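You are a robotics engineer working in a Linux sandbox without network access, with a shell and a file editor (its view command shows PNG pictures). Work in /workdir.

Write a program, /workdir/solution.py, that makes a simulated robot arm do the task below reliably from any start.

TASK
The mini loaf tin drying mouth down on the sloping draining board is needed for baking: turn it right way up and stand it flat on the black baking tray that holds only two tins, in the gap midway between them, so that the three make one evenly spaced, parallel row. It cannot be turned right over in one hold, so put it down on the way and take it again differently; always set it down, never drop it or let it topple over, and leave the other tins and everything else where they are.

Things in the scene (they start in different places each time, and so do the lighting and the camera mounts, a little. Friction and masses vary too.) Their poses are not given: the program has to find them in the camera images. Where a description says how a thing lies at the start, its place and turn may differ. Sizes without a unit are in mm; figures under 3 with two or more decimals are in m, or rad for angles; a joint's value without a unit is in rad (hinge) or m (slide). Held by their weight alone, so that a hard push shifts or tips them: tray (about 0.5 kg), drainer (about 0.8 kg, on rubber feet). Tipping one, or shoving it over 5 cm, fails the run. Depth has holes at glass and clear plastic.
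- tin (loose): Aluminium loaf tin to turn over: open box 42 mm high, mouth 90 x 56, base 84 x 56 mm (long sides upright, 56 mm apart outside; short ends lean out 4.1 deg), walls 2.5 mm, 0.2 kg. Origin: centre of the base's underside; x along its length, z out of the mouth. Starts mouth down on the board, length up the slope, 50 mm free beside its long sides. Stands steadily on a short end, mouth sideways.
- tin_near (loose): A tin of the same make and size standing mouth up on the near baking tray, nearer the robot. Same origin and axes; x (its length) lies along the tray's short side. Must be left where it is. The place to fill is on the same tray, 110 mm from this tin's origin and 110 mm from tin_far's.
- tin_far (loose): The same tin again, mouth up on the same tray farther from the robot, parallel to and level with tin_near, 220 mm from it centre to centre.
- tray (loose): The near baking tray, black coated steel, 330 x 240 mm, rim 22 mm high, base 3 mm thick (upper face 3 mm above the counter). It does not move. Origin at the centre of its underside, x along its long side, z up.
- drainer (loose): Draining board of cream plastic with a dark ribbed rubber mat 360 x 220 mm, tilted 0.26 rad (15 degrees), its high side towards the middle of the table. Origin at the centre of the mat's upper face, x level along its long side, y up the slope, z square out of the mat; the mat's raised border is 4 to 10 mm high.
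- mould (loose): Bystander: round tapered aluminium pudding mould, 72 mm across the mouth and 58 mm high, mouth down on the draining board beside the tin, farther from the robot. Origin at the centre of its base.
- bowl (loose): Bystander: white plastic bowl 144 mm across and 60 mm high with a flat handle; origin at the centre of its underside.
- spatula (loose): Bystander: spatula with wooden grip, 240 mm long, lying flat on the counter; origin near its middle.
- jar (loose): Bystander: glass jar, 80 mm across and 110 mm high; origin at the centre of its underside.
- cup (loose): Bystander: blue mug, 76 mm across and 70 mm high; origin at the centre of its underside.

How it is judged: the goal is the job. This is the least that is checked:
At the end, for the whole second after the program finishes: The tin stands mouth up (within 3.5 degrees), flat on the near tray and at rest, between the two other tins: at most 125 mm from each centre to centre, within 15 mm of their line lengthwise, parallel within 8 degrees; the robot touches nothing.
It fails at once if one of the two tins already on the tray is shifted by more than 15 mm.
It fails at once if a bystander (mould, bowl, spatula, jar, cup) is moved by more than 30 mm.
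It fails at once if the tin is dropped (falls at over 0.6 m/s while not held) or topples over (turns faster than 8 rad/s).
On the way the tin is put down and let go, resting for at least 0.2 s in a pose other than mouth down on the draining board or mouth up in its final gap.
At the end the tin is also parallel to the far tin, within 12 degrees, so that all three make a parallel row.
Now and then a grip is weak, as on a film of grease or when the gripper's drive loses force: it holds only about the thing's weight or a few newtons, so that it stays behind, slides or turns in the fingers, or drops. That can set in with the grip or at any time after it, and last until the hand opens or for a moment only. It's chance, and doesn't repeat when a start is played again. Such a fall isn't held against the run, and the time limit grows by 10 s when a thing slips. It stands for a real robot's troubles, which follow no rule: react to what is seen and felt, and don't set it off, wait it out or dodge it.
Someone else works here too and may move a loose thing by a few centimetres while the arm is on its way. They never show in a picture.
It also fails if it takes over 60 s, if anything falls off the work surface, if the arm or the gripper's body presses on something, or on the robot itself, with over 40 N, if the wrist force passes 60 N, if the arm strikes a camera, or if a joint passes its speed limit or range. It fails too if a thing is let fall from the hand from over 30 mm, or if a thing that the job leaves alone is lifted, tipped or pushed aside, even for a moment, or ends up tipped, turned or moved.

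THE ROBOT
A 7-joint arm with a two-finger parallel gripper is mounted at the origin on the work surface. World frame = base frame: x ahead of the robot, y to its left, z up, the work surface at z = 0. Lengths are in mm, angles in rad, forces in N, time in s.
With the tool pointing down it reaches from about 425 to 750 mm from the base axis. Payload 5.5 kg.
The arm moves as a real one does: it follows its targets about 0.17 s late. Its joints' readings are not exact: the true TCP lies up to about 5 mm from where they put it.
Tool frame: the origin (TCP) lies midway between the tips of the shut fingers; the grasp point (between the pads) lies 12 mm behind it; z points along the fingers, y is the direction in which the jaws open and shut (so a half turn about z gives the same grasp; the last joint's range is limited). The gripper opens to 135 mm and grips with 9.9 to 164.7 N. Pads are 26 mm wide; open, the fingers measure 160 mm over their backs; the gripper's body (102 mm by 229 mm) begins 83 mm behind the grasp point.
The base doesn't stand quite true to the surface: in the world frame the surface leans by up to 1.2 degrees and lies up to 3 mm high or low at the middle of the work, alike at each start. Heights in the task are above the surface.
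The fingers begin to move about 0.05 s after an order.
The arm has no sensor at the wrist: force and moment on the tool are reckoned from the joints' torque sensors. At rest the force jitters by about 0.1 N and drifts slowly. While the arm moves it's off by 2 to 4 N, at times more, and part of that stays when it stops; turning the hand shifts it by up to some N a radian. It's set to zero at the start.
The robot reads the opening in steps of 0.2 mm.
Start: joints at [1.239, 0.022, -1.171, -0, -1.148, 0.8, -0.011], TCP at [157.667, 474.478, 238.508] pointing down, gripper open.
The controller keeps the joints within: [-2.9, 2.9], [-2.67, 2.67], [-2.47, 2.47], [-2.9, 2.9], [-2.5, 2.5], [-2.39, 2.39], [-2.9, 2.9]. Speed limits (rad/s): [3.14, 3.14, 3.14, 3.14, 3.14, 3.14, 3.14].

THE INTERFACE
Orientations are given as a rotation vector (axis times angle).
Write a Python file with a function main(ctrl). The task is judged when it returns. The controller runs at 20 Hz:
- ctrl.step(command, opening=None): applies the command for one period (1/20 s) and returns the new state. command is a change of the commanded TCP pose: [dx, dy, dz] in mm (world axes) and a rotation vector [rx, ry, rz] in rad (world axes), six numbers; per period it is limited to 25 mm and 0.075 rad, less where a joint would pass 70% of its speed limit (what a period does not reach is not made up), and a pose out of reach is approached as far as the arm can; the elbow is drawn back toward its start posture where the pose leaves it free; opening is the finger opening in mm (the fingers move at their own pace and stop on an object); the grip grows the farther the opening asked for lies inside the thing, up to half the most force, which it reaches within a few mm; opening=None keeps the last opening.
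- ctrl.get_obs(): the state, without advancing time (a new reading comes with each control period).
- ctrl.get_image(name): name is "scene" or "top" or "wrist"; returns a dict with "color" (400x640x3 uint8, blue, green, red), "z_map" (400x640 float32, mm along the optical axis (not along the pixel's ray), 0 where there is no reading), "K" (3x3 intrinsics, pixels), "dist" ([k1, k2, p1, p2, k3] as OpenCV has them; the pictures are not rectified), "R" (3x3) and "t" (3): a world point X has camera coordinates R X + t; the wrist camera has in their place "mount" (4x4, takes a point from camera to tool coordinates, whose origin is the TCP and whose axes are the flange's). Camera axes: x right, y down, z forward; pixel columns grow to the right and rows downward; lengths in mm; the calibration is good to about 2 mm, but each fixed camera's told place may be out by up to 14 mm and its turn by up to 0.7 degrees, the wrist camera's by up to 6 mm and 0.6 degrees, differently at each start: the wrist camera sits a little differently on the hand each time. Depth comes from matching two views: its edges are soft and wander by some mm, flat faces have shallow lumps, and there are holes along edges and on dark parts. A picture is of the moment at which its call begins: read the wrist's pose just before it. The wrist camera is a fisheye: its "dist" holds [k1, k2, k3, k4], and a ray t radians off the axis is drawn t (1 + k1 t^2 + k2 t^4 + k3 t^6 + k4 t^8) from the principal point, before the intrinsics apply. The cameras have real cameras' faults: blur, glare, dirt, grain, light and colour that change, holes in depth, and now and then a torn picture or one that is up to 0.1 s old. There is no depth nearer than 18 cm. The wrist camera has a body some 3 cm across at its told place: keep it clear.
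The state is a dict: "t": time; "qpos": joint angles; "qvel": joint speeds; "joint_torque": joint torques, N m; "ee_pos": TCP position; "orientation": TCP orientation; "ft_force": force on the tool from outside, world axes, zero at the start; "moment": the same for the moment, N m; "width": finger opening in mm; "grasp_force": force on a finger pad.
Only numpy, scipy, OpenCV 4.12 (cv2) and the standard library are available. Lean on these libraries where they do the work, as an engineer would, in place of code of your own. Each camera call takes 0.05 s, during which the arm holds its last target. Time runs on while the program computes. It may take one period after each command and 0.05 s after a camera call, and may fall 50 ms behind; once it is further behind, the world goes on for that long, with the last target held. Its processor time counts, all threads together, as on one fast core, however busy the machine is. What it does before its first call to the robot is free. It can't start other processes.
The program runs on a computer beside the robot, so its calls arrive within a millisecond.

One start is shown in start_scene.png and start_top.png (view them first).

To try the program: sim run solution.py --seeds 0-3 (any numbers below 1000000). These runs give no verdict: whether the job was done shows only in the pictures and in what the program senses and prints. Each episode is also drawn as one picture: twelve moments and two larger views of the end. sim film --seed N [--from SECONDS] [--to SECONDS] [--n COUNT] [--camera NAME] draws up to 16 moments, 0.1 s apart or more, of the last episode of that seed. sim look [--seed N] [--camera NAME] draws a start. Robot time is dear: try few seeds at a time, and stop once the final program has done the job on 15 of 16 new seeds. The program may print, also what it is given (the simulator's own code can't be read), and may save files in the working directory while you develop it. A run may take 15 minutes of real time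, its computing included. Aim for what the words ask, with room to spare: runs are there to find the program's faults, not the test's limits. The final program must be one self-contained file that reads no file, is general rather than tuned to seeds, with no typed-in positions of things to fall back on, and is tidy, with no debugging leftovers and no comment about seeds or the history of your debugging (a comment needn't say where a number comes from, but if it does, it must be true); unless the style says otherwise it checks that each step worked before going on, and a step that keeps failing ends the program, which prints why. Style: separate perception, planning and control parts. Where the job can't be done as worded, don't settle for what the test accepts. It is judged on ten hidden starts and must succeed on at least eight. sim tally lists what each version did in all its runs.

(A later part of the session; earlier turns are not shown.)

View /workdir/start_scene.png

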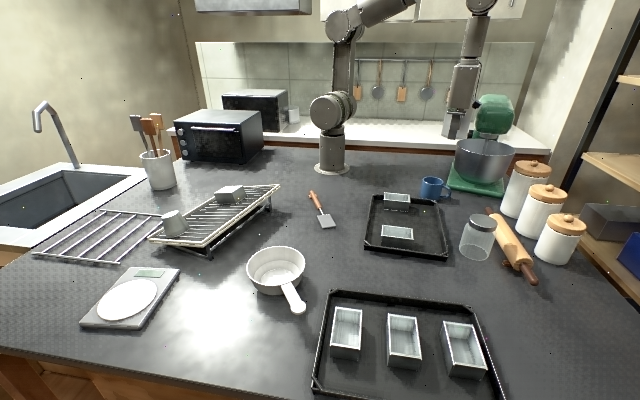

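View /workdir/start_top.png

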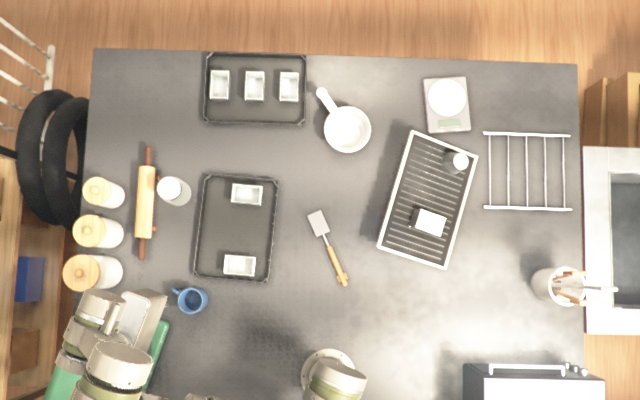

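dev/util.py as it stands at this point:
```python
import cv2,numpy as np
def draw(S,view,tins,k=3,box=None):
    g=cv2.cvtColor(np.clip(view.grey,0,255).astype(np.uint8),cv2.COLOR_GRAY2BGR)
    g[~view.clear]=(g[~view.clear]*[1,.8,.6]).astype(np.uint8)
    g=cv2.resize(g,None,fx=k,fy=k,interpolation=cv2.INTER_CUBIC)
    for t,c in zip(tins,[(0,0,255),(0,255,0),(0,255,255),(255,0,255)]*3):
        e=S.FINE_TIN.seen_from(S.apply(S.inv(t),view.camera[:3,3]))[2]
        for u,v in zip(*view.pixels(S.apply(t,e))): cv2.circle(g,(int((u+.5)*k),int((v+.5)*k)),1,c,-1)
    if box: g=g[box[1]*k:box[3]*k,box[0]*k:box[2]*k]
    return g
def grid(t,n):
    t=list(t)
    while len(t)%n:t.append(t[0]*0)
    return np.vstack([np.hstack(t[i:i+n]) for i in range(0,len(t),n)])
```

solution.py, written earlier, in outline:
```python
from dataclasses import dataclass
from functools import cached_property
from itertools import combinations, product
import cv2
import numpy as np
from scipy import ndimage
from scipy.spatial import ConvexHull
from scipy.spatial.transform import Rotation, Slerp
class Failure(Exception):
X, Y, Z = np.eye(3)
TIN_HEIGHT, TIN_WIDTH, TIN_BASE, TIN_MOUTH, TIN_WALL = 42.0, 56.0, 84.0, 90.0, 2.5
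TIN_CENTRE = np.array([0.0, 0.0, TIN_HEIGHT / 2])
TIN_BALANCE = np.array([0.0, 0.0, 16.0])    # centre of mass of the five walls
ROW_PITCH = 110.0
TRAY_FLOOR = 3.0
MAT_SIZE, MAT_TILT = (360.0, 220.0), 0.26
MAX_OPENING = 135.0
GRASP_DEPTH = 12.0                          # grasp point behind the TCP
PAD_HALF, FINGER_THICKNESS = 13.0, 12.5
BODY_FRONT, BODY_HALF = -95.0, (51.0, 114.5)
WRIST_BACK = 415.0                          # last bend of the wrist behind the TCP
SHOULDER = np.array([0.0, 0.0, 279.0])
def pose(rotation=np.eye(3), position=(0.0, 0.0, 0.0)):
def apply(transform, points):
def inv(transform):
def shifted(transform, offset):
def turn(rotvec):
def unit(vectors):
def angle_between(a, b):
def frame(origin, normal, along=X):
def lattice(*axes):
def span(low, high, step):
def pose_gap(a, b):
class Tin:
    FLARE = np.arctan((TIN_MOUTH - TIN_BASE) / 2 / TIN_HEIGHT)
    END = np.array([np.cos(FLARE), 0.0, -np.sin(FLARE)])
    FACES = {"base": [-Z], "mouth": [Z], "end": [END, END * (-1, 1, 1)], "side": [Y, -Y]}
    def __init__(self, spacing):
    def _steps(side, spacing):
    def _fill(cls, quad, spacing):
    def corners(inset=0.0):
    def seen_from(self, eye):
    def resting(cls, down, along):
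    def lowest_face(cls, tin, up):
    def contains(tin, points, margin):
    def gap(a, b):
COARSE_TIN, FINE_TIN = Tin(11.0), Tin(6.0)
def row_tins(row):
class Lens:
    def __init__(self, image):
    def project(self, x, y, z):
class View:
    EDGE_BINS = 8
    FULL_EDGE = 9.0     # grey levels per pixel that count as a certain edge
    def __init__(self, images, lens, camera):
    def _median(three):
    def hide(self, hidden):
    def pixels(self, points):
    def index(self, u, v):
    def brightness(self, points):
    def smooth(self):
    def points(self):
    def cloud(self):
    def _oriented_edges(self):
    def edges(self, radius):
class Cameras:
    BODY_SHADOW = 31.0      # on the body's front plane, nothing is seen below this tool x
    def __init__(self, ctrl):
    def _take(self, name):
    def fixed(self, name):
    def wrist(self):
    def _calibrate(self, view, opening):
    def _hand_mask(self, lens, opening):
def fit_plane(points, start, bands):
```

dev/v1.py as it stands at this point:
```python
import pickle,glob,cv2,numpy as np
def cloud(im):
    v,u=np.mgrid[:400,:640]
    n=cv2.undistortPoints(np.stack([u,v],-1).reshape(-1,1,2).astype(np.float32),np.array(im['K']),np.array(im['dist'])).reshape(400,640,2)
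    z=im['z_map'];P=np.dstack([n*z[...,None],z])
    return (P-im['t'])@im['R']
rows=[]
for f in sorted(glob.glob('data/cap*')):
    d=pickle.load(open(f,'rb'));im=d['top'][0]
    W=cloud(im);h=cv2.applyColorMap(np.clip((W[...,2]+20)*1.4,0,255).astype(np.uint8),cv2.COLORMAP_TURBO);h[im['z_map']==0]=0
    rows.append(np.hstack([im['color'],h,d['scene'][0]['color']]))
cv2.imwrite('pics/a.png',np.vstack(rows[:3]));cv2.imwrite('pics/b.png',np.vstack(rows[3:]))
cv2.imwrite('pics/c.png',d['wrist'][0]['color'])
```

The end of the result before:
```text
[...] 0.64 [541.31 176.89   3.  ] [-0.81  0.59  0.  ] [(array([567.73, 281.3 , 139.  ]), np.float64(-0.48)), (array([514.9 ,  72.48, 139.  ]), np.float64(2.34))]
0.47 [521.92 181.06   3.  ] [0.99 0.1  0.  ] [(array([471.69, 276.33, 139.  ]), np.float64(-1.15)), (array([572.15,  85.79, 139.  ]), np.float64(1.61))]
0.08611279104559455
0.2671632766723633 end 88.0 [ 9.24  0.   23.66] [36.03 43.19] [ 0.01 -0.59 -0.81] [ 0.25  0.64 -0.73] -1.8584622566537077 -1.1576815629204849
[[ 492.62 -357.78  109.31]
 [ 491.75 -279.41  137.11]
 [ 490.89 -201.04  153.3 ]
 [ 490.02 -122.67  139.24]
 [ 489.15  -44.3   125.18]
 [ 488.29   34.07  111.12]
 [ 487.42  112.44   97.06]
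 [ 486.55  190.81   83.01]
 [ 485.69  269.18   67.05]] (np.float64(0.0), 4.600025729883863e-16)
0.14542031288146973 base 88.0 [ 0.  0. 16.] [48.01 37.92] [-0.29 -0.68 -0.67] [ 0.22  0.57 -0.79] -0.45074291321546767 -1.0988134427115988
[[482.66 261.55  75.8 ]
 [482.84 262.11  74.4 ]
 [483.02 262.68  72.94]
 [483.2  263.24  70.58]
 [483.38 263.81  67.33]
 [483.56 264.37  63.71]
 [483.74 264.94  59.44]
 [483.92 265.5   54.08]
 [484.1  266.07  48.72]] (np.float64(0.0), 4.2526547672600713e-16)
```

```bash
cd /workdir; cat > dev/show.py <<'E'
import sys,pickle,glob;sys.path.insert(0,'.');sys.path.insert(0,'dev')
import solution as S,numpy as np,cv2
from util import *
np.set_printoptions(suppress=True,precision=2,linewidth=170)
def load(f):
    ev,st=pickle.load(open(f if f.endswith('pkl') else f+'.pkl','rb'))
    for e in ev:
        e[2]['z_map']=e[2]['z_map'].astype(np.float32)/10;e[2]['color']=cv2.cvtColor(e[2]['color'],cv2.COLOR_GRAY2BGR)
    return [ev[i:i+3] for i in range(0,len(ev)-2,3)],st
class C:
    def __init__(s,g):s.g=g;s.i=-1
    def get_image(s,n):s.i+=1;return s.g[s.i%3][2]
    def get_obs(s):return s.g[0][1]
def views(f):
    G,st=load(f);cam=S.Cameras(None);out=[]
    for g in G:
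        if g[0][0]=='wrist':
            cam.ctrl=C(g);out.append((cam.wrist(),g[0][1],g[2][3]))
    return out,st,cam
if __name__=='__main__':
    V,st,cam=views(sys.argv[1]);I=[]
    for v,o,al in V:
        box=(200,130,420,270) if o['grasp_force']>1 else (150,75,458,271)
        al2=sorted(al,key=lambda a:-a[2])[:3]
        g=draw(S,v,[a[1] for a in al2],3,box);d=cv2.applyColorMap(np.clip((v.depth-170)*2,0,255).astype(np.uint8),cv2.COLORMAP_TURBO);d[v.depth==0]=0
        g=cv2.resize(g,(660,420));d=cv2.resize(d[box[1]:box[3],box[0]:box[2]],(220,140));g[:140,:220]=d
        cv2.putText(g,'%.1f '%o['t']+' | '.join('%.0f %.2f %.2f'%a[2:5] for a in al2),(225,18),0,.45,(0,255,255),1);I.append(g)
    cv2.imwrite('pics/a.png',grid(I,3))
E
sim run dev/rec.py --seeds 0; python3 dev/show.py $(ls -t data/r_*|head -1)
```

View /workdir/pics/a.png

```text
seed 0: ran (34.03 s, 0.28 s of it while the program computed)
  peaks (forces smoothed over 0.04 s; joint_speed as a share of its limit): {'wrist_N': 7.16, 'joint_speed': 0.6}
  printed:
      5.8 s  the tin lies on its mouth at [ 491. -350.   90.], 0.2 deg from flat
      9.2 s  gripped at 55.7 mm, leaning 36 deg, to set it on its end
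     10.0 s  in hand (np.float64(1.6733171563709746), 0.024222174944658482) 47 0.97 1.00
     13.5 s  in hand (np.float64(0.838852462430024), 0.015526522241004736) 47 0.97 1.00
     14.9 s  touch True [0.64694942 0.61108875 3.81134083]
     14.9 s  in hand (np.float64(0.8635076379250703), 0.01316804928127439) 47 0.97 1.00
     16.7 s  the tin lies on its end at [486. 269.  54.], 2.3 deg from flat
     23.8 s  gripped at 55.7 mm, leaning 44 deg, to set it on its base
     24.9 s  in hand (np.float64(2.3846068355220362), 0.04121089065316514) 73 0.97 1.00
     27.7 s  in hand (np.float64(2.807529947680265), 0.024188719947215442) 51 0.71 1.00
     30.7 s  touch True [1.73561922 0.75488475 1.82894342]
     30.7 s  in hand (np.float64(2.718277049165631), 0.020250885331716602) 38 0.57 1.00
     32.6 s  the tin lies on its base at [488. 264.  31.], 1.8 deg from flat
     32.6 s  it is 1.5 mm and 0.7 deg from its place in the row
     32.6 s  done
    /workdir/data/r_1799223589_29221
seed 0 drawn, picture: /workdir/pics/film_8_0.png
1 run
```

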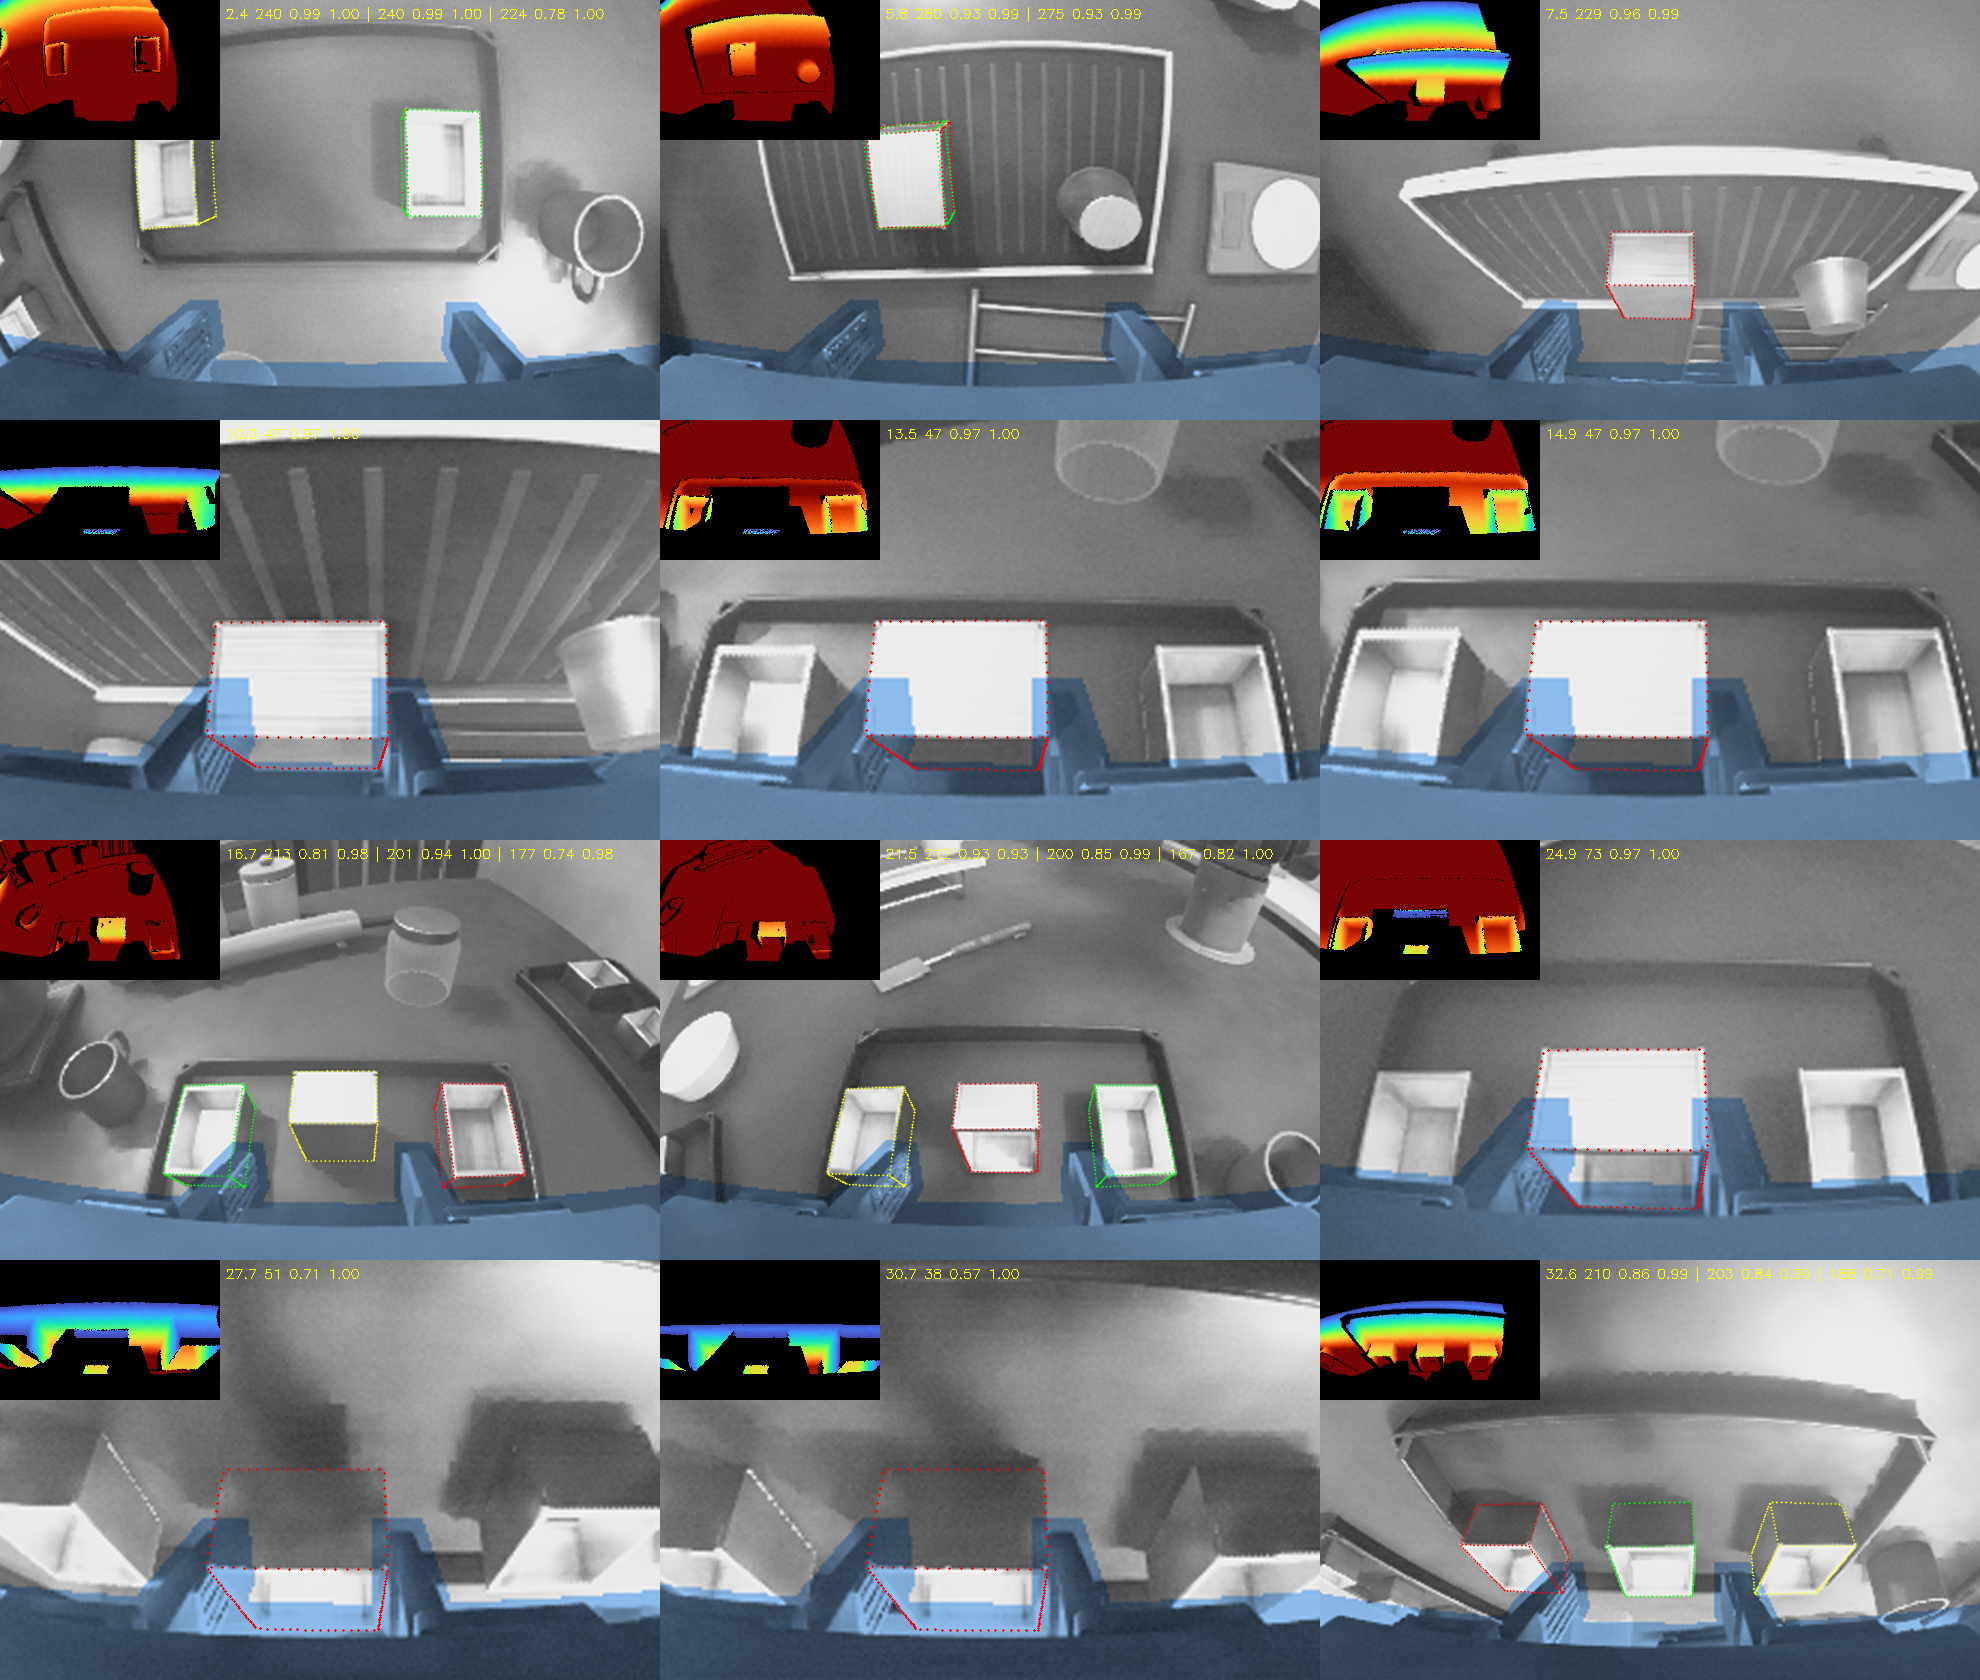

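```bash
cd /workdir; cat > dev/tr.py <<'E'
import sys,pickle,numpy as np
np.set_printoptions(suppress=True,precision=1,linewidth=170)
ev,st=pickle.load(open(sys.argv[1],'rb'))
r=list(map(float,sys.argv[2:]))
for a,b in zip(r[::2],r[1::2]):
  for s in st:
    if a<=s['t']<=b:print('%.2f'%s['t'],s['ee_pos'],s['cmd'][:3],'F',s['ft_force'],'w %.1f'%s['width'],s['op'] and round(s['op'],1),'g %.1f'%s['grasp_force'],'qv %.3f'%abs(s['qvel']).max())
  print()
E
python3 dev/tr.py $(ls -t data/r_*|head -1) 7.6 10.1 13.0 15.6 27.7 31.3
```

```text
7.67 [ 488.7 -305.1  159.6] [-0.1 -0.8 -1.3] F [ 0.  -8.5  1.4] w 88.0 None g 0.0 qv 0.004
7.72 [ 488.7 -305.1  159.4] [-0.2 -1.6 -2.7] F [ 0.1 -8.4  1.4] w 88.0 None g 0.0 qv 0.015
7.78 [ 488.8 -305.2  158.9] [-0.3 -2.4 -4. ] F [ 0.3 -8.   1.9] w 88.0 None g 0.0 qv 0.036
7.83 [ 488.8 -305.2  157.8] [-0.4 -3.2 -5.3] F [ 0.7 -6.9  2.6] w 88.0 None g 0.0 qv 0.067
7.88 [ 488.2 -306.3  156. ] [-0.4 -3.2 -5.3] F [ 1.1 -6.5  3.5] w 88.0 None g 0.0 qv 0.093
7.92 [ 487.7 -308.4  153.5] [-0.3 -3.2 -5.3] F [ 0.6 -6.4  3.7] w 88.0 None g 0.0 qv 0.110
7.97 [ 488.  -311.1  149.6] [ 0.1 -3.7 -5. ] F [-0.2 -6.8  4.2] w 88.0 None g 0.0 qv 0.135
8.03 [ 488.3 -314.3  144.6] [ 0.1 -3.7 -5. ] F [ 0.  -6.2  4. ] w 88.0 None g 0.0 qv 0.146
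8.07 [ 488.2 -317.8  139.2] [ 0.1 -3.7 -5. ] F [ 0.5 -6.   3.6] w 88.0 None g 0.0 qv 0.158
8.12 [ 488.1 -321.5  133.6] [ 0.1 -3.7 -5. ] F [-0.1 -6.1  3.7] w 88.0 None g 0.0 qv 0.164
8.18 [ 487.9 -325.3  128.1] [ 0.1 -3.7 -5. ] F [-0.3 -6.7  3.4] w 88.0 None g 0.0 qv 0.166
8.22 [ 487.9 -329.2  122.7] [ 0.1 -3.7 -5. ] F [-1.  -6.8  4.1] w 88.0 None g 0.0 qv 0.165
8.28 [ 487.9 -333.   117.4] [ 0.1 -3.7 -5. ] F [-0.8 -6.9  4.2] w 88.0 None g 0.0 qv 0.164
8.32 [ 488.  -336.8  112.2] [ 0.1 -3.7 -5. ] F [-0.8 -7.6  4.7] w 88.0 None g 0.0 qv 0.163
8.38 [ 488.1 -340.6  107. ] [ 0.1 -2.7 -3.8] F [-0.8 -7.5  3.6] w 88.0 None g 0.0 qv 0.159
8.43 [ 488.2 -344.2  102. ] [ 0.1 -1.8 -2.5] F [-0.8 -7.2  3.5] w 88.0 None g 0.0 qv 0.146
8.47 [ 488.2 -347.4   97.5] [ 0.  -0.9 -1.3] F [ 0.1 -7.5  3. ] w 88.0 None g 0.0 qv 0.123
8.53 [ 488.2 -349.9   93.9] [0. 0. 0.] F [-0.1 -7.4  2.7] w 88.0 None g 0.0 qv 0.094
8.57 [ 488.2 -351.7   91.4] [0. 0. 0.] F [-0.2 -7.   2.8] w 88.0 None g 0.0 qv 0.063
8.62 [ 488.2 -352.9   89.8] [0. 0. 0.] F [-0.3 -7.3  2.7] w 88.0 None g 0.0 qv 0.037
8.68 [ 488.3 -353.6   88.9] [0. 0. 0.] F [-0.4 -7.   3.2] w 88.0 None g 0.0 qv 0.021
8.72 [ 488.4 -353.9   88.5] [0. 0. 0.] F [-0.4 -6.9  3.3] w 88.0 None g 0.0 qv 0.013
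8.78 [ 488.5 -354.1   88.2] [0. 0. 0.] F [-0.2 -6.8  3.3] w 88.0 None g 0.0 qv 0.008
8.82 [ 488.6 -354.2   88.1] [0. 0. 0.] F [-0.4 -6.7  3.3] w 88.0 72.0 g 0.0 qv 0.005
8.88 [ 488.6 -354.2   88. ] [0. 0. 0.] F [-0.4 -6.7  3.3] w 83.5 72.0 g 0.0 qv 0.003
8.93 [ 488.6 -354.2   88. ] [0. 0. 0.] F [-0.4 -6.7  3.5] w 76.7 67.5 g 0.0 qv 0.003
8.97 [ 488.6 -354.2   87.9] [0. 0. 0.] F [-0.5 -6.9  3.4] w 70.9 60.7 g 0.0 qv 0.003
9.03 [ 488.7 -354.3   87.9] [0. 0. 0.] F [-0.6 -6.8  3.4] w 65.2 54.9 g 0.0 qv 0.002
9.07 [ 488.7 -354.3   87.9] [0. 0. 0.] F [-0.6 -6.9  3.4] w 59.0 49.2 g 0.0 qv 0.002
9.12 [ 488.7 -354.3   87.9] [0. 0. 0.] F [-0.9 -7.3  3.6] w 55.7 46.0 g 82.2 qv 0.002
9.18 [ 488.7 -354.3   87.9] [0. 0. 0.] F [-1.1 -7.2  3.2] w 55.7 46.0 g 82.2 qv 0.001
9.22 [ 488.7 -354.3   87.9] [0. 0. 0.] F [-1.1 -7.3  3.3] w 55.7 46.0 g 82.2 qv 0.001
9.28 [ 488.7 -354.3   87.9] [ 0.1 -0.4  1.5] F [-1.1 -7.2  3.4] w 55.7 None g 82.2 qv 0.000
9.32 [ 488.7 -354.3   87.9] [ 0.1 -0.8  2.9] F [-1.1 -7.1  3.4] w 55.7 None g 82.2 qv 0.002
9.38 [ 488.6 -354.5   87.8] [ 0.2 -1.1  4.4] F [-0.3 -6.5  0.9] w 55.7 None g 82.2 qv 0.016
9.43 [ 488.2 -355.    87.8] [ 0.3 -1.5  5.8] F [-0.5 -6.8  0.4] w 55.7 None g 82.2 qv 0.081
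9.47 [ 488.3 -355.9   88.6] [ 0.2 -1.1  4.4] F [-1.4 -7.  -2.1] w 55.7 None g 82.2 qv 0.151
9.53 [ 489.9 -357.2   91.4] [ 0.1 -0.8  2.9] F [ 0.  -7.2 -2.1] w 55.7 None g 82.2 qv 0.138
9.57 [ 490.6 -358.7   95.6] [ 0.1 -0.4  1.5] F [-0.5 -7.2 -1.8] w 55.7 None g 82.2 qv 0.143
9.62 [ 490.3 -360.1  100.2] [0. 0. 0.] F [-0.2 -7.7 -1. ] w 55.7 None g 82.2 qv 0.124
9.68 [ 490.  -361.2  104.1] [0. 0. 0.] F [-0.8 -8.9 -0.3] w 55.7 None g 82.2 qv 0.089
9.72 [ 490.  -361.9  107. ] [0. 0. 0.] F [-0.2 -8.8 -1. ] w 55.7 None g 82.2 qv 0.058
9.78 [ 490.  -362.1  108.7] [0. 0. 0.] F [-0.4 -9.  -0.9] w 55.7 None g 82.2 qv 0.036
9.82 [ 490.  -361.8  109.5] [0. 0. 0.] F [-0.1 -8.8 -1. ] w 55.7 None g 82.2 qv 0.033
9.88 [ 489.9 -361.3  109.9] [0. 0. 0.] F [-0.1 -8.8 -1. ] w 55.7 None g 82.2 qv 0.023
9.93 [ 489.8 -361.   110.1] [0. 0. 0.] F [-0.1 -9.  -0.6] w 55.7 None g 82.2 qv 0.013
9.97 [ 489.8 -360.8  110.4] [0. 0. 0.] F [-0.3 -9.4 -0.6] w 55.7 None g 82.2 qv 0.008

13.03 [482.7 260.5  77. ] [0. 0. 0.] F [-2.1 -7.8 -5. ] w 55.7 None g 82.2 qv 0.208
13.07 [483.6 262.2  75.8] [0. 0. 0.] F [-1.3 -7.6 -4.5] w 55.7 None g 82.2 qv 0.144
13.12 [484.3 262.8  74.6] [0. 0. 0.] F [-1.8 -7.8 -4.3] w 55.7 None g 82.2 qv 0.098
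13.18 [484.5 263.1  73.5] [0. 0. 0.] F [-1.9 -7.5 -4.3] w 55.7 None g 82.2 qv 0.067
13.22 [484.6 263.3  72.7] [0. 0. 0.] F [-1.9 -7.9 -4.3] w 55.7 None g 82.2 qv 0.046
13.28 [484.6 263.6  72.1] [0. 0. 0.] F [-1.9 -8.3 -4.5] w 55.7 None g 82.2 qv 0.034
13.32 [484.5 263.9  71.8] [0. 0. 0.] F [-2.3 -8.4 -4.3] w 55.7 None g 82.2 qv 0.024
13.38 [484.4 264.3  71.5] [0. 0. 0.] F [-2.3 -8.1 -4.2] w 55.7 None g 82.2 qv 0.018
13.43 [484.4 264.5  71.3] [0. 0. 0.] F [-2.5 -8.  -4.2] w 55.7 None g 82.2 qv 0.014
13.47 [484.3 264.7  71.1] [0. 0. 0.] F [-2.7 -8.  -4.2] w 55.7 None g 82.2 qv 0.011
13.68 [484.3 265.1  70.8] [-0.   0.  -1.4] F [-2.5 -8.1 -4.1] w 55.7 None g 82.2 qv 0.005
13.72 [484.3 265.2  70.6] [-0.   0.  -2.8] F [-2.4 -8.1 -4.1] w 55.7 None g 82.2 qv 0.015
13.78 [484.3 265.2  70.1] [-0.   0.  -4.2] F [-2.2 -8.  -3.8] w 55.7 None g 82.2 qv 0.057
13.82 [484.6 265.2  69.2] [-0.   0.  -4.2] F [-2.7 -7.6 -4. ] w 55.7 None g 82.2 qv 0.083
13.88 [485.5 264.9  67.7] [-0.   0.  -2.8] F [-2.7 -6.7 -2.7] w 55.7 None g 82.2 qv 0.113
13.93 [485.9 264.8  64.9] [-0.   0.  -1.4] F [-2.7 -7.  -3.5] w 55.7 None g 82.2 qv 0.112
13.97 [485.8 264.8  61.8] [0. 0. 0.] F [-3.2 -6.5 -3.5] w 55.7 None g 82.2 qv 0.095
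14.03 [485.4 264.9  59.1] [0. 0. 0.] F [-2.3 -6.4 -4.7] w 55.7 None g 82.2 qv 0.067
14.07 [485.  265.   57.2] [0. 0. 0.] F [-2.3 -6.3 -4.6] w 55.7 None g 82.2 qv 0.048
14.12 [484.8 265.1  56. ] [0. 0. 0.] F [-2.2 -6.2 -4.3] w 55.7 None g 82.2 qv 0.033
14.18 [484.6 265.1  55.2] [0. 0. 0.] F [-2.2 -6.4 -3.9] w 55.7 None g 82.2 qv 0.023
14.22 [484.6 265.1  54.7] [0. 0. 0.] F [-2.3 -6.3 -3.8] w 55.7 None g 82.2 qv 0.014
14.28 [484.6 265.1  54.4] [0. 0. 0.] F [-2.3 -6.5 -3.8] w 55.7 None g 82.2 qv 0.010
14.32 [484.6 265.1  54.2] [-0.   0.  -0.5] F [-2.3 -6.5 -3.8] w 55.7 None g 82.2 qv 0.008
14.38 [484.6 265.1  53.9] [-0.   0.  -0.5] F [-2.3 -6.5 -3.7] w 55.7 None g 82.2 qv 0.010
14.43 [484.6 265.1  53.6] [-0.   0.  -0.5] F [-2.3 -6.8 -3.6] w 55.7 None g 82.2 qv 0.013
14.47 [484.6 265.1  53.2] [-0.   0.  -0.5] F [-2.2 -6.9 -3.7] w 55.7 None g 82.2 qv 0.014
14.53 [484.5 265.1  52.7] [-0.   0.  -0.5] F [-2.3 -6.8 -3.5] w 55.7 None g 82.2 qv 0.016
14.57 [484.5 265.1  52.3] [-0.   0.  -0.5] F [-2.3 -7.  -3.8] w 55.7 None g 82.2 qv 0.018
14.62 [484.4 265.1  51.8] [-0.   0.  -0.5] F [-2.3 -7.2 -4. ] w 55.7 None g 82.2 qv 0.018
14.68 [484.4 265.2  51.2] [-0.   0.  -0.5] F [-2.  -6.8 -4.3] w 55.7 None g 82.2 qv 0.019
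14.72 [484.3 265.2  50.7] [-0.   0.  -0.5] F [-2.3 -6.9 -4.2] w 55.7 None g 82.2 qv 0.019
14.78 [484.3 265.2  50.3] [-0.   0.  -0.5] F [-2. -7. -3.] w 55.7 None g 82.2 qv 0.017
14.82 [484.4 265.3  50. ] [-0.   0.  -0.5] F [-2.7 -7.8  1.1] w 55.7 None g 82.2 qv 0.015
14.88 [484.5 265.5  49.9] [ 0.  -0.   1.5] F [-3.1 -8.4  3.6] w 55.7 None g 82.2 qv 0.015
14.93 [484.6 265.6  49.9] [0. 0. 0.] F [-3.1 -8.   3. ] w 55.7 None g 82.2 qv 0.003
15.12 [484.7 265.6  49.9] [0. 0. 0.] F [-3.2 -7.5  3.1] w 55.7 54.2 g 82.2 qv 0.001
15.18 [484.7 265.6  49.9] [0. 0. 0.] F [-3.4 -7.4  3.1] w 55.7 55.2 g 69.4 qv 0.001
15.22 [484.7 265.6  49.9] [0. 0. 0.] F [-3.1 -7.1  3. ] w 55.9 55.7 g 31.2 qv 0.001
15.28 [484.7 265.6  49.9] [0. 0. 0.] F [-3.1 -7.   2.9] w 55.9 56.7 g 14.6 qv 0.000
15.32 [484.9 265.4  49.9] [0. 0. 0.] F [-2.1 -6.4 -1.4] w 56.4 58.7 g 0.1 qv 0.019
15.38 [485.3 265.2  49.8] [0. 0. 0.] F [-2.  -7.4 -2.2] w 57.9 80.0 g 0.0 qv 0.010
15.43 [485.4 265.2  49.8] [0. 0. 0.] F [-2.2 -7.3 -2.3] w 62.8 80.0 g 0.0 qv 0.002
15.47 [485.3 265.2  49.7] [0. 0. 0.] F [-2.8 -7.2 -2.6] w 71.2 80.0 g 0.0 qv 0.013
15.53 [485.  265.2  49.4] [0. 0. 0.] F [-2.6 -7.3 -2.6] w 76.9 80.0 g 0.0 qv 0.006
15.57 [485.  265.2  49.3] [-0.4 -1.   1.1] F [-2.4 -7.5 -2.5] w 78.9 None g 0.0 qv 0.002

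27.88 [484.2 262.5  49. ] [-0.   0.  -1.4] F [-0.5 -0.3  1. ] w 55.7 None g 82.3 qv 0.015
27.93 [484.1 262.5  48.6] [-0.   0.  -2.8] F [-0.8 -0.2  1.1] w 55.7 None g 82.3 qv 0.026
27.98 [484.3 262.5  48. ] [-0.   0.  -4.2] F [-1.2 -0.6  1.4] w 55.7 None g 82.3 qv 0.051
28.02 [484.6 262.6  47. ] [-0.   0.  -4.2] F [-0.2 -0.6  2.8] w 55.7 None g 82.3 qv 0.088
28.07 [484.2 263.   44.9] [-0.   0.  -2.8] F [-0.  -0.7  2.4] w 55.7 None g 82.3 qv 0.115
28.12 [483.3 263.5  41.8] [-0.   0.  -1.4] F [-1.1  0.2  2.3] w 55.7 None g 82.3 qv 0.117
28.18 [483.2 263.5  38.7] [0. 0. 0.] F [-1.1  0.   0.8] w 55.7 None g 82.3 qv 0.098
28.23 [483.6 263.2  36.2] [0. 0. 0.] F [-0.9 -0.6  0.6] w 55.7 None g 82.3 qv 0.068
28.27 [484.  263.   34.6] [0. 0. 0.] F [-1.  -0.5  1.1] w 55.7 None g 82.3 qv 0.044
28.32 [484.1 262.9  33.6] [0. 0. 0.] F [-0.7 -0.4  1.6] w 55.7 None g 82.3 qv 0.028
28.38 [484.2 262.8  33.1] [0. 0. 0.] F [-0.6 -0.2  1.7] w 55.7 None g 82.3 qv 0.021
28.43 [484.4 262.7  32.8] [0. 0. 0.] F [-0.6 -0.1  1.8] w 55.7 None g 82.3 qv 0.020
28.48 [484.7 262.5  32.5] [0. 0. 0.] F [-0.5 -0.2  1.5] w 55.7 None g 82.3 qv 0.019
28.52 [485.  262.3  32.3] [0. 0. 0.] F [-0.6 -0.2  1.6] w 55.7 None g 82.3 qv 0.018
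28.57 [485.2 262.1  32.2] [0. 0. 0.] F [-0.4 -0.3  1.4] w 55.7 None g 82.3 qv 0.017
28.62 [485.5 261.9  32. ] [0. 0. 0.] F [-0.4 -0.   1.3] w 55.7 None g 82.3 qv 0.016
28.68 [485.7 261.7  31.8] [0. 0. 0.] F [-0.4  0.3  1.3] w 55.7 None g 82.3 qv 0.016
28.73 [486.  261.6  31.7] [0. 0. 0.] F [-0.   0.3  1.2] w 55.7 None g 82.3 qv 0.018
28.77 [485.7 261.6  31.5] [0. 0. 0.] F [-0.   0.4  1.2] w 55.7 None g 82.3 qv 0.031
28.82 [485.1 262.   31.4] [0. 0. 0.] F [-0.4  0.5  0.8] w 55.7 None g 82.3 qv 0.034
28.88 [484.5 262.2  31.2] [0. 0. 0.] F [-0.3  0.3  0.9] w 55.7 None g 82.3 qv 0.027
28.93 [484.2 262.4  31.1] [0. 0. 0.] F [ 0. -0.  1.] w 55.7 None g 82.3 qv 0.022
28.98 [483.9 262.5  31. ] [0.1 0.  0.9] F [ 0.1 -0.2  1. ] w 55.7 None g 82.3 qv 0.021
29.02 [483.6 262.5  30.9] [0.1 0.  0.9] F [ 0.3 -0.2  1. ] w 55.7 None g 82.3 qv 0.024
29.07 [483.2 262.6  31. ] [0.1 0.  0.9] F [ 0.6 -0.4  0.8] w 55.7 None g 82.3 qv 0.028
29.12 [482.7 262.8  31. ] [0.1 0.  0.9] F [ 0.5 -0.6  1. ] w 55.7 None g 82.3 qv 0.032
29.18 [482.1 262.9  31.1] [0. 0. 0.] F [-0.1 -0.6  0. ] w 55.7 None g 82.3 qv 0.034
29.23 [482.2 262.9  31.7] [0. 0. 0.] F [-0.  -0.7  0. ] w 55.7 None g 82.3 qv 0.028
29.27 [482.5 262.8  32.4] [0. 0. 0.] F [ 0.2 -0.6 -0.3] w 55.7 None g 82.3 qv 0.027
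29.32 [482.8 262.7  33. ] [0. 0. 0.] F [-0.1 -0.8 -0.2] w 55.7 None g 82.3 qv 0.023
29.38 [483.2 262.8  33.6] [0. 0. 0.] F [-0.6 -0.5 -0.8] w 55.7 None g 82.3 qv 0.030
29.43 [484.  262.8  34.2] [0. 0. 0.] F [-0.5 -0.6 -0.9] w 55.7 None g 82.3 qv 0.021
29.48 [484.4 262.8  34.7] [0. 0. 0.] F [-0.4 -0.7 -1. ] w 55.7 None g 82.3 qv 0.013
29.52 [484.5 262.8  34.9] [0. 0. 0.] F [-0.8 -0.7 -1.1] w 55.7 None g 82.3 qv 0.014
29.57 [484.6 262.8  35.1] [0. 0. 0.] F [-1.1 -0.5 -1.1] w 55.7 None g 82.3 qv 0.014
29.62 [484.7 262.8  35.3] [0. 0. 0.] F [-0.9 -0.6 -1.4] w 55.7 None g 82.3 qv 0.012
29.68 [484.8 262.8  35.4] [0. 0. 0.] F [-0.9 -0.6 -1.4] w 55.7 None g 82.3 qv 0.011
29.73 [484.9 262.8  35.6] [-0.   0.  -0.5] F [-0.7 -0.5 -1.4] w 55.7 None g 82.3 qv 0.011
29.77 [485.  262.7  35.7] [-0.   0.  -0.5] F [-1.  -0.4 -1.3] w 55.7 None g 82.3 qv 0.011
29.82 [485.1 262.7  35.7] [-0.   0.  -0.5] F [-1.  -0.2 -1.3] w 55.7 None g 82.3 qv 0.013
29.88 [485.3 262.5  35.7] [-0.   0.  -0.5] F [-1.2  0.  -1.2] w 55.7 None g 82.3 qv 0.015
29.93 [485.6 262.4  35.6] [-0.   0.  -0.5] F [-1.3 -0.1 -1.1] w 55.7 None g 82.3 qv 0.016
29.98 [485.9 262.2  35.6] [-0.   0.  -0.5] F [-1.3  0.1 -0.8] w 55.7 None g 82.3 qv 0.016
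30.02 [486.3 262.   35.6] [-0.   0.  -0.5] F [-1.1 -0.  -0.7] w 55.7 None g 82.3 qv 0.017
30.07 [486.5 261.8  35.4] [-0.   0.  -0.5] F [-0.5 -0.5 -0.2] w 55.7 None g 82.3 qv 0.040
30.12 [486.5 261.7  34.9] [-0.   0.  -0.5] F [-1.  -0.1  0. ] w 55.7 None g 82.3 qv 0.028
30.18 [486.6 261.8  34.4] [-0.   0.  -0.5] F [-0.7 -0.1  0.4] w 55.7 None g 82.3 qv 0.030
30.23 [486.7 262.1  34.1] [-0.   0.  -0.5] F [-0.8  0.1  0.5] w 55.7 None g 82.3 qv 0.029
30.27 [486.8 262.2  33.7] [-0.   0.  -0.5] F [-0.7 -0.1  0.8] w 55.7 None g 82.3 qv 0.029
30.32 [486.9 262.2  33.2] [-0.   0.  -0.5] F [-0.6 -0.4  0.8] w 55.7 None g 82.3 qv 0.027
30.38 [486.9 262.2  32.7] [-0.   0.  -0.5] F [-0.2 -0.2  0.6] w 55.7 None g 82.3 qv 0.026
30.43 [486.9 262.2  32.3] [-0.   0.  -0.5] F [-0.1 -0.3  0.9] w 55.7 None g 82.3 qv 0.024
30.48 [487.  262.2  31.9] [-0.   0.  -0.5] F [ 0.  -0.4  1. ] w 55.7 None g 82.3 qv 0.023
30.52 [487.1 262.2  31.4] [-0.   0.  -0.5] F [ 0.9 -0.7  1.7] w 55.7 None g 82.3 qv 0.022
30.57 [486.6 262.3  30.6] [-0.   0.  -0.5] F [ 0.3 -0.7  1.4] w 55.7 None g 82.3 qv 0.025
30.62 [486.2 262.5  29.8] [-0.   0.  -0.5] F [ 0.2 -2.2  8.6] w 55.7 None g 82.3 qv 0.019
30.68 [486.2 262.9  29.7] [ 0.  -0.   1.5] F [ 0.1 -2.4 11.6] w 55.7 None g 82.3 qv 0.026
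30.73 [486.3 263.1  29.7] [0. 0. 0.] F [-0.4 -2.  10.9] w 55.7 None g 82.3 qv 0.007
30.93 [486.3 263.1  29.7] [0. 0. 0.] F [-0.6 -1.3 10.4] w 55.7 54.2 g 82.3 qv 0.001
30.98 [486.3 263.1  29.7] [0. 0. 0.] F [-0.5 -1.2 10.2] w 55.7 55.2 g 70.1 qv 0.001
31.02 [486.4 263.1  29.7] [0. 0. 0.] F [ 0.1 -0.9  9.1] w 55.9 55.7 g 30.2 qv 0.000
31.07 [486.4 263.1  29.7] [0. 0. 0.] F [-1.1 -0.3  6. ] w 55.9 56.7 g 12.6 qv 0.017
31.12 [486.9 262.8  29.6] [0. 0. 0.] F [-0.2  0.1  4.5] w 56.4 58.7 g 0.2 qv 0.021
31.18 [487.2 262.6  29.6] [0. 0. 0.] F [ 0.3 -0.4  3.8] w 57.9 80.0 g 0.0 qv 0.010
31.23 [487.3 262.6  29.6] [0. 0. 0.] F [ 0.1 -0.3  3.8] w 62.8 80.0 g 0.0 qv 0.004
31.27 [487.1 262.7  29.5] [0. 0. 0.] F [ 0.6 -0.   4.5] w 71.2 80.0 g 0.0 qv 0.016
```

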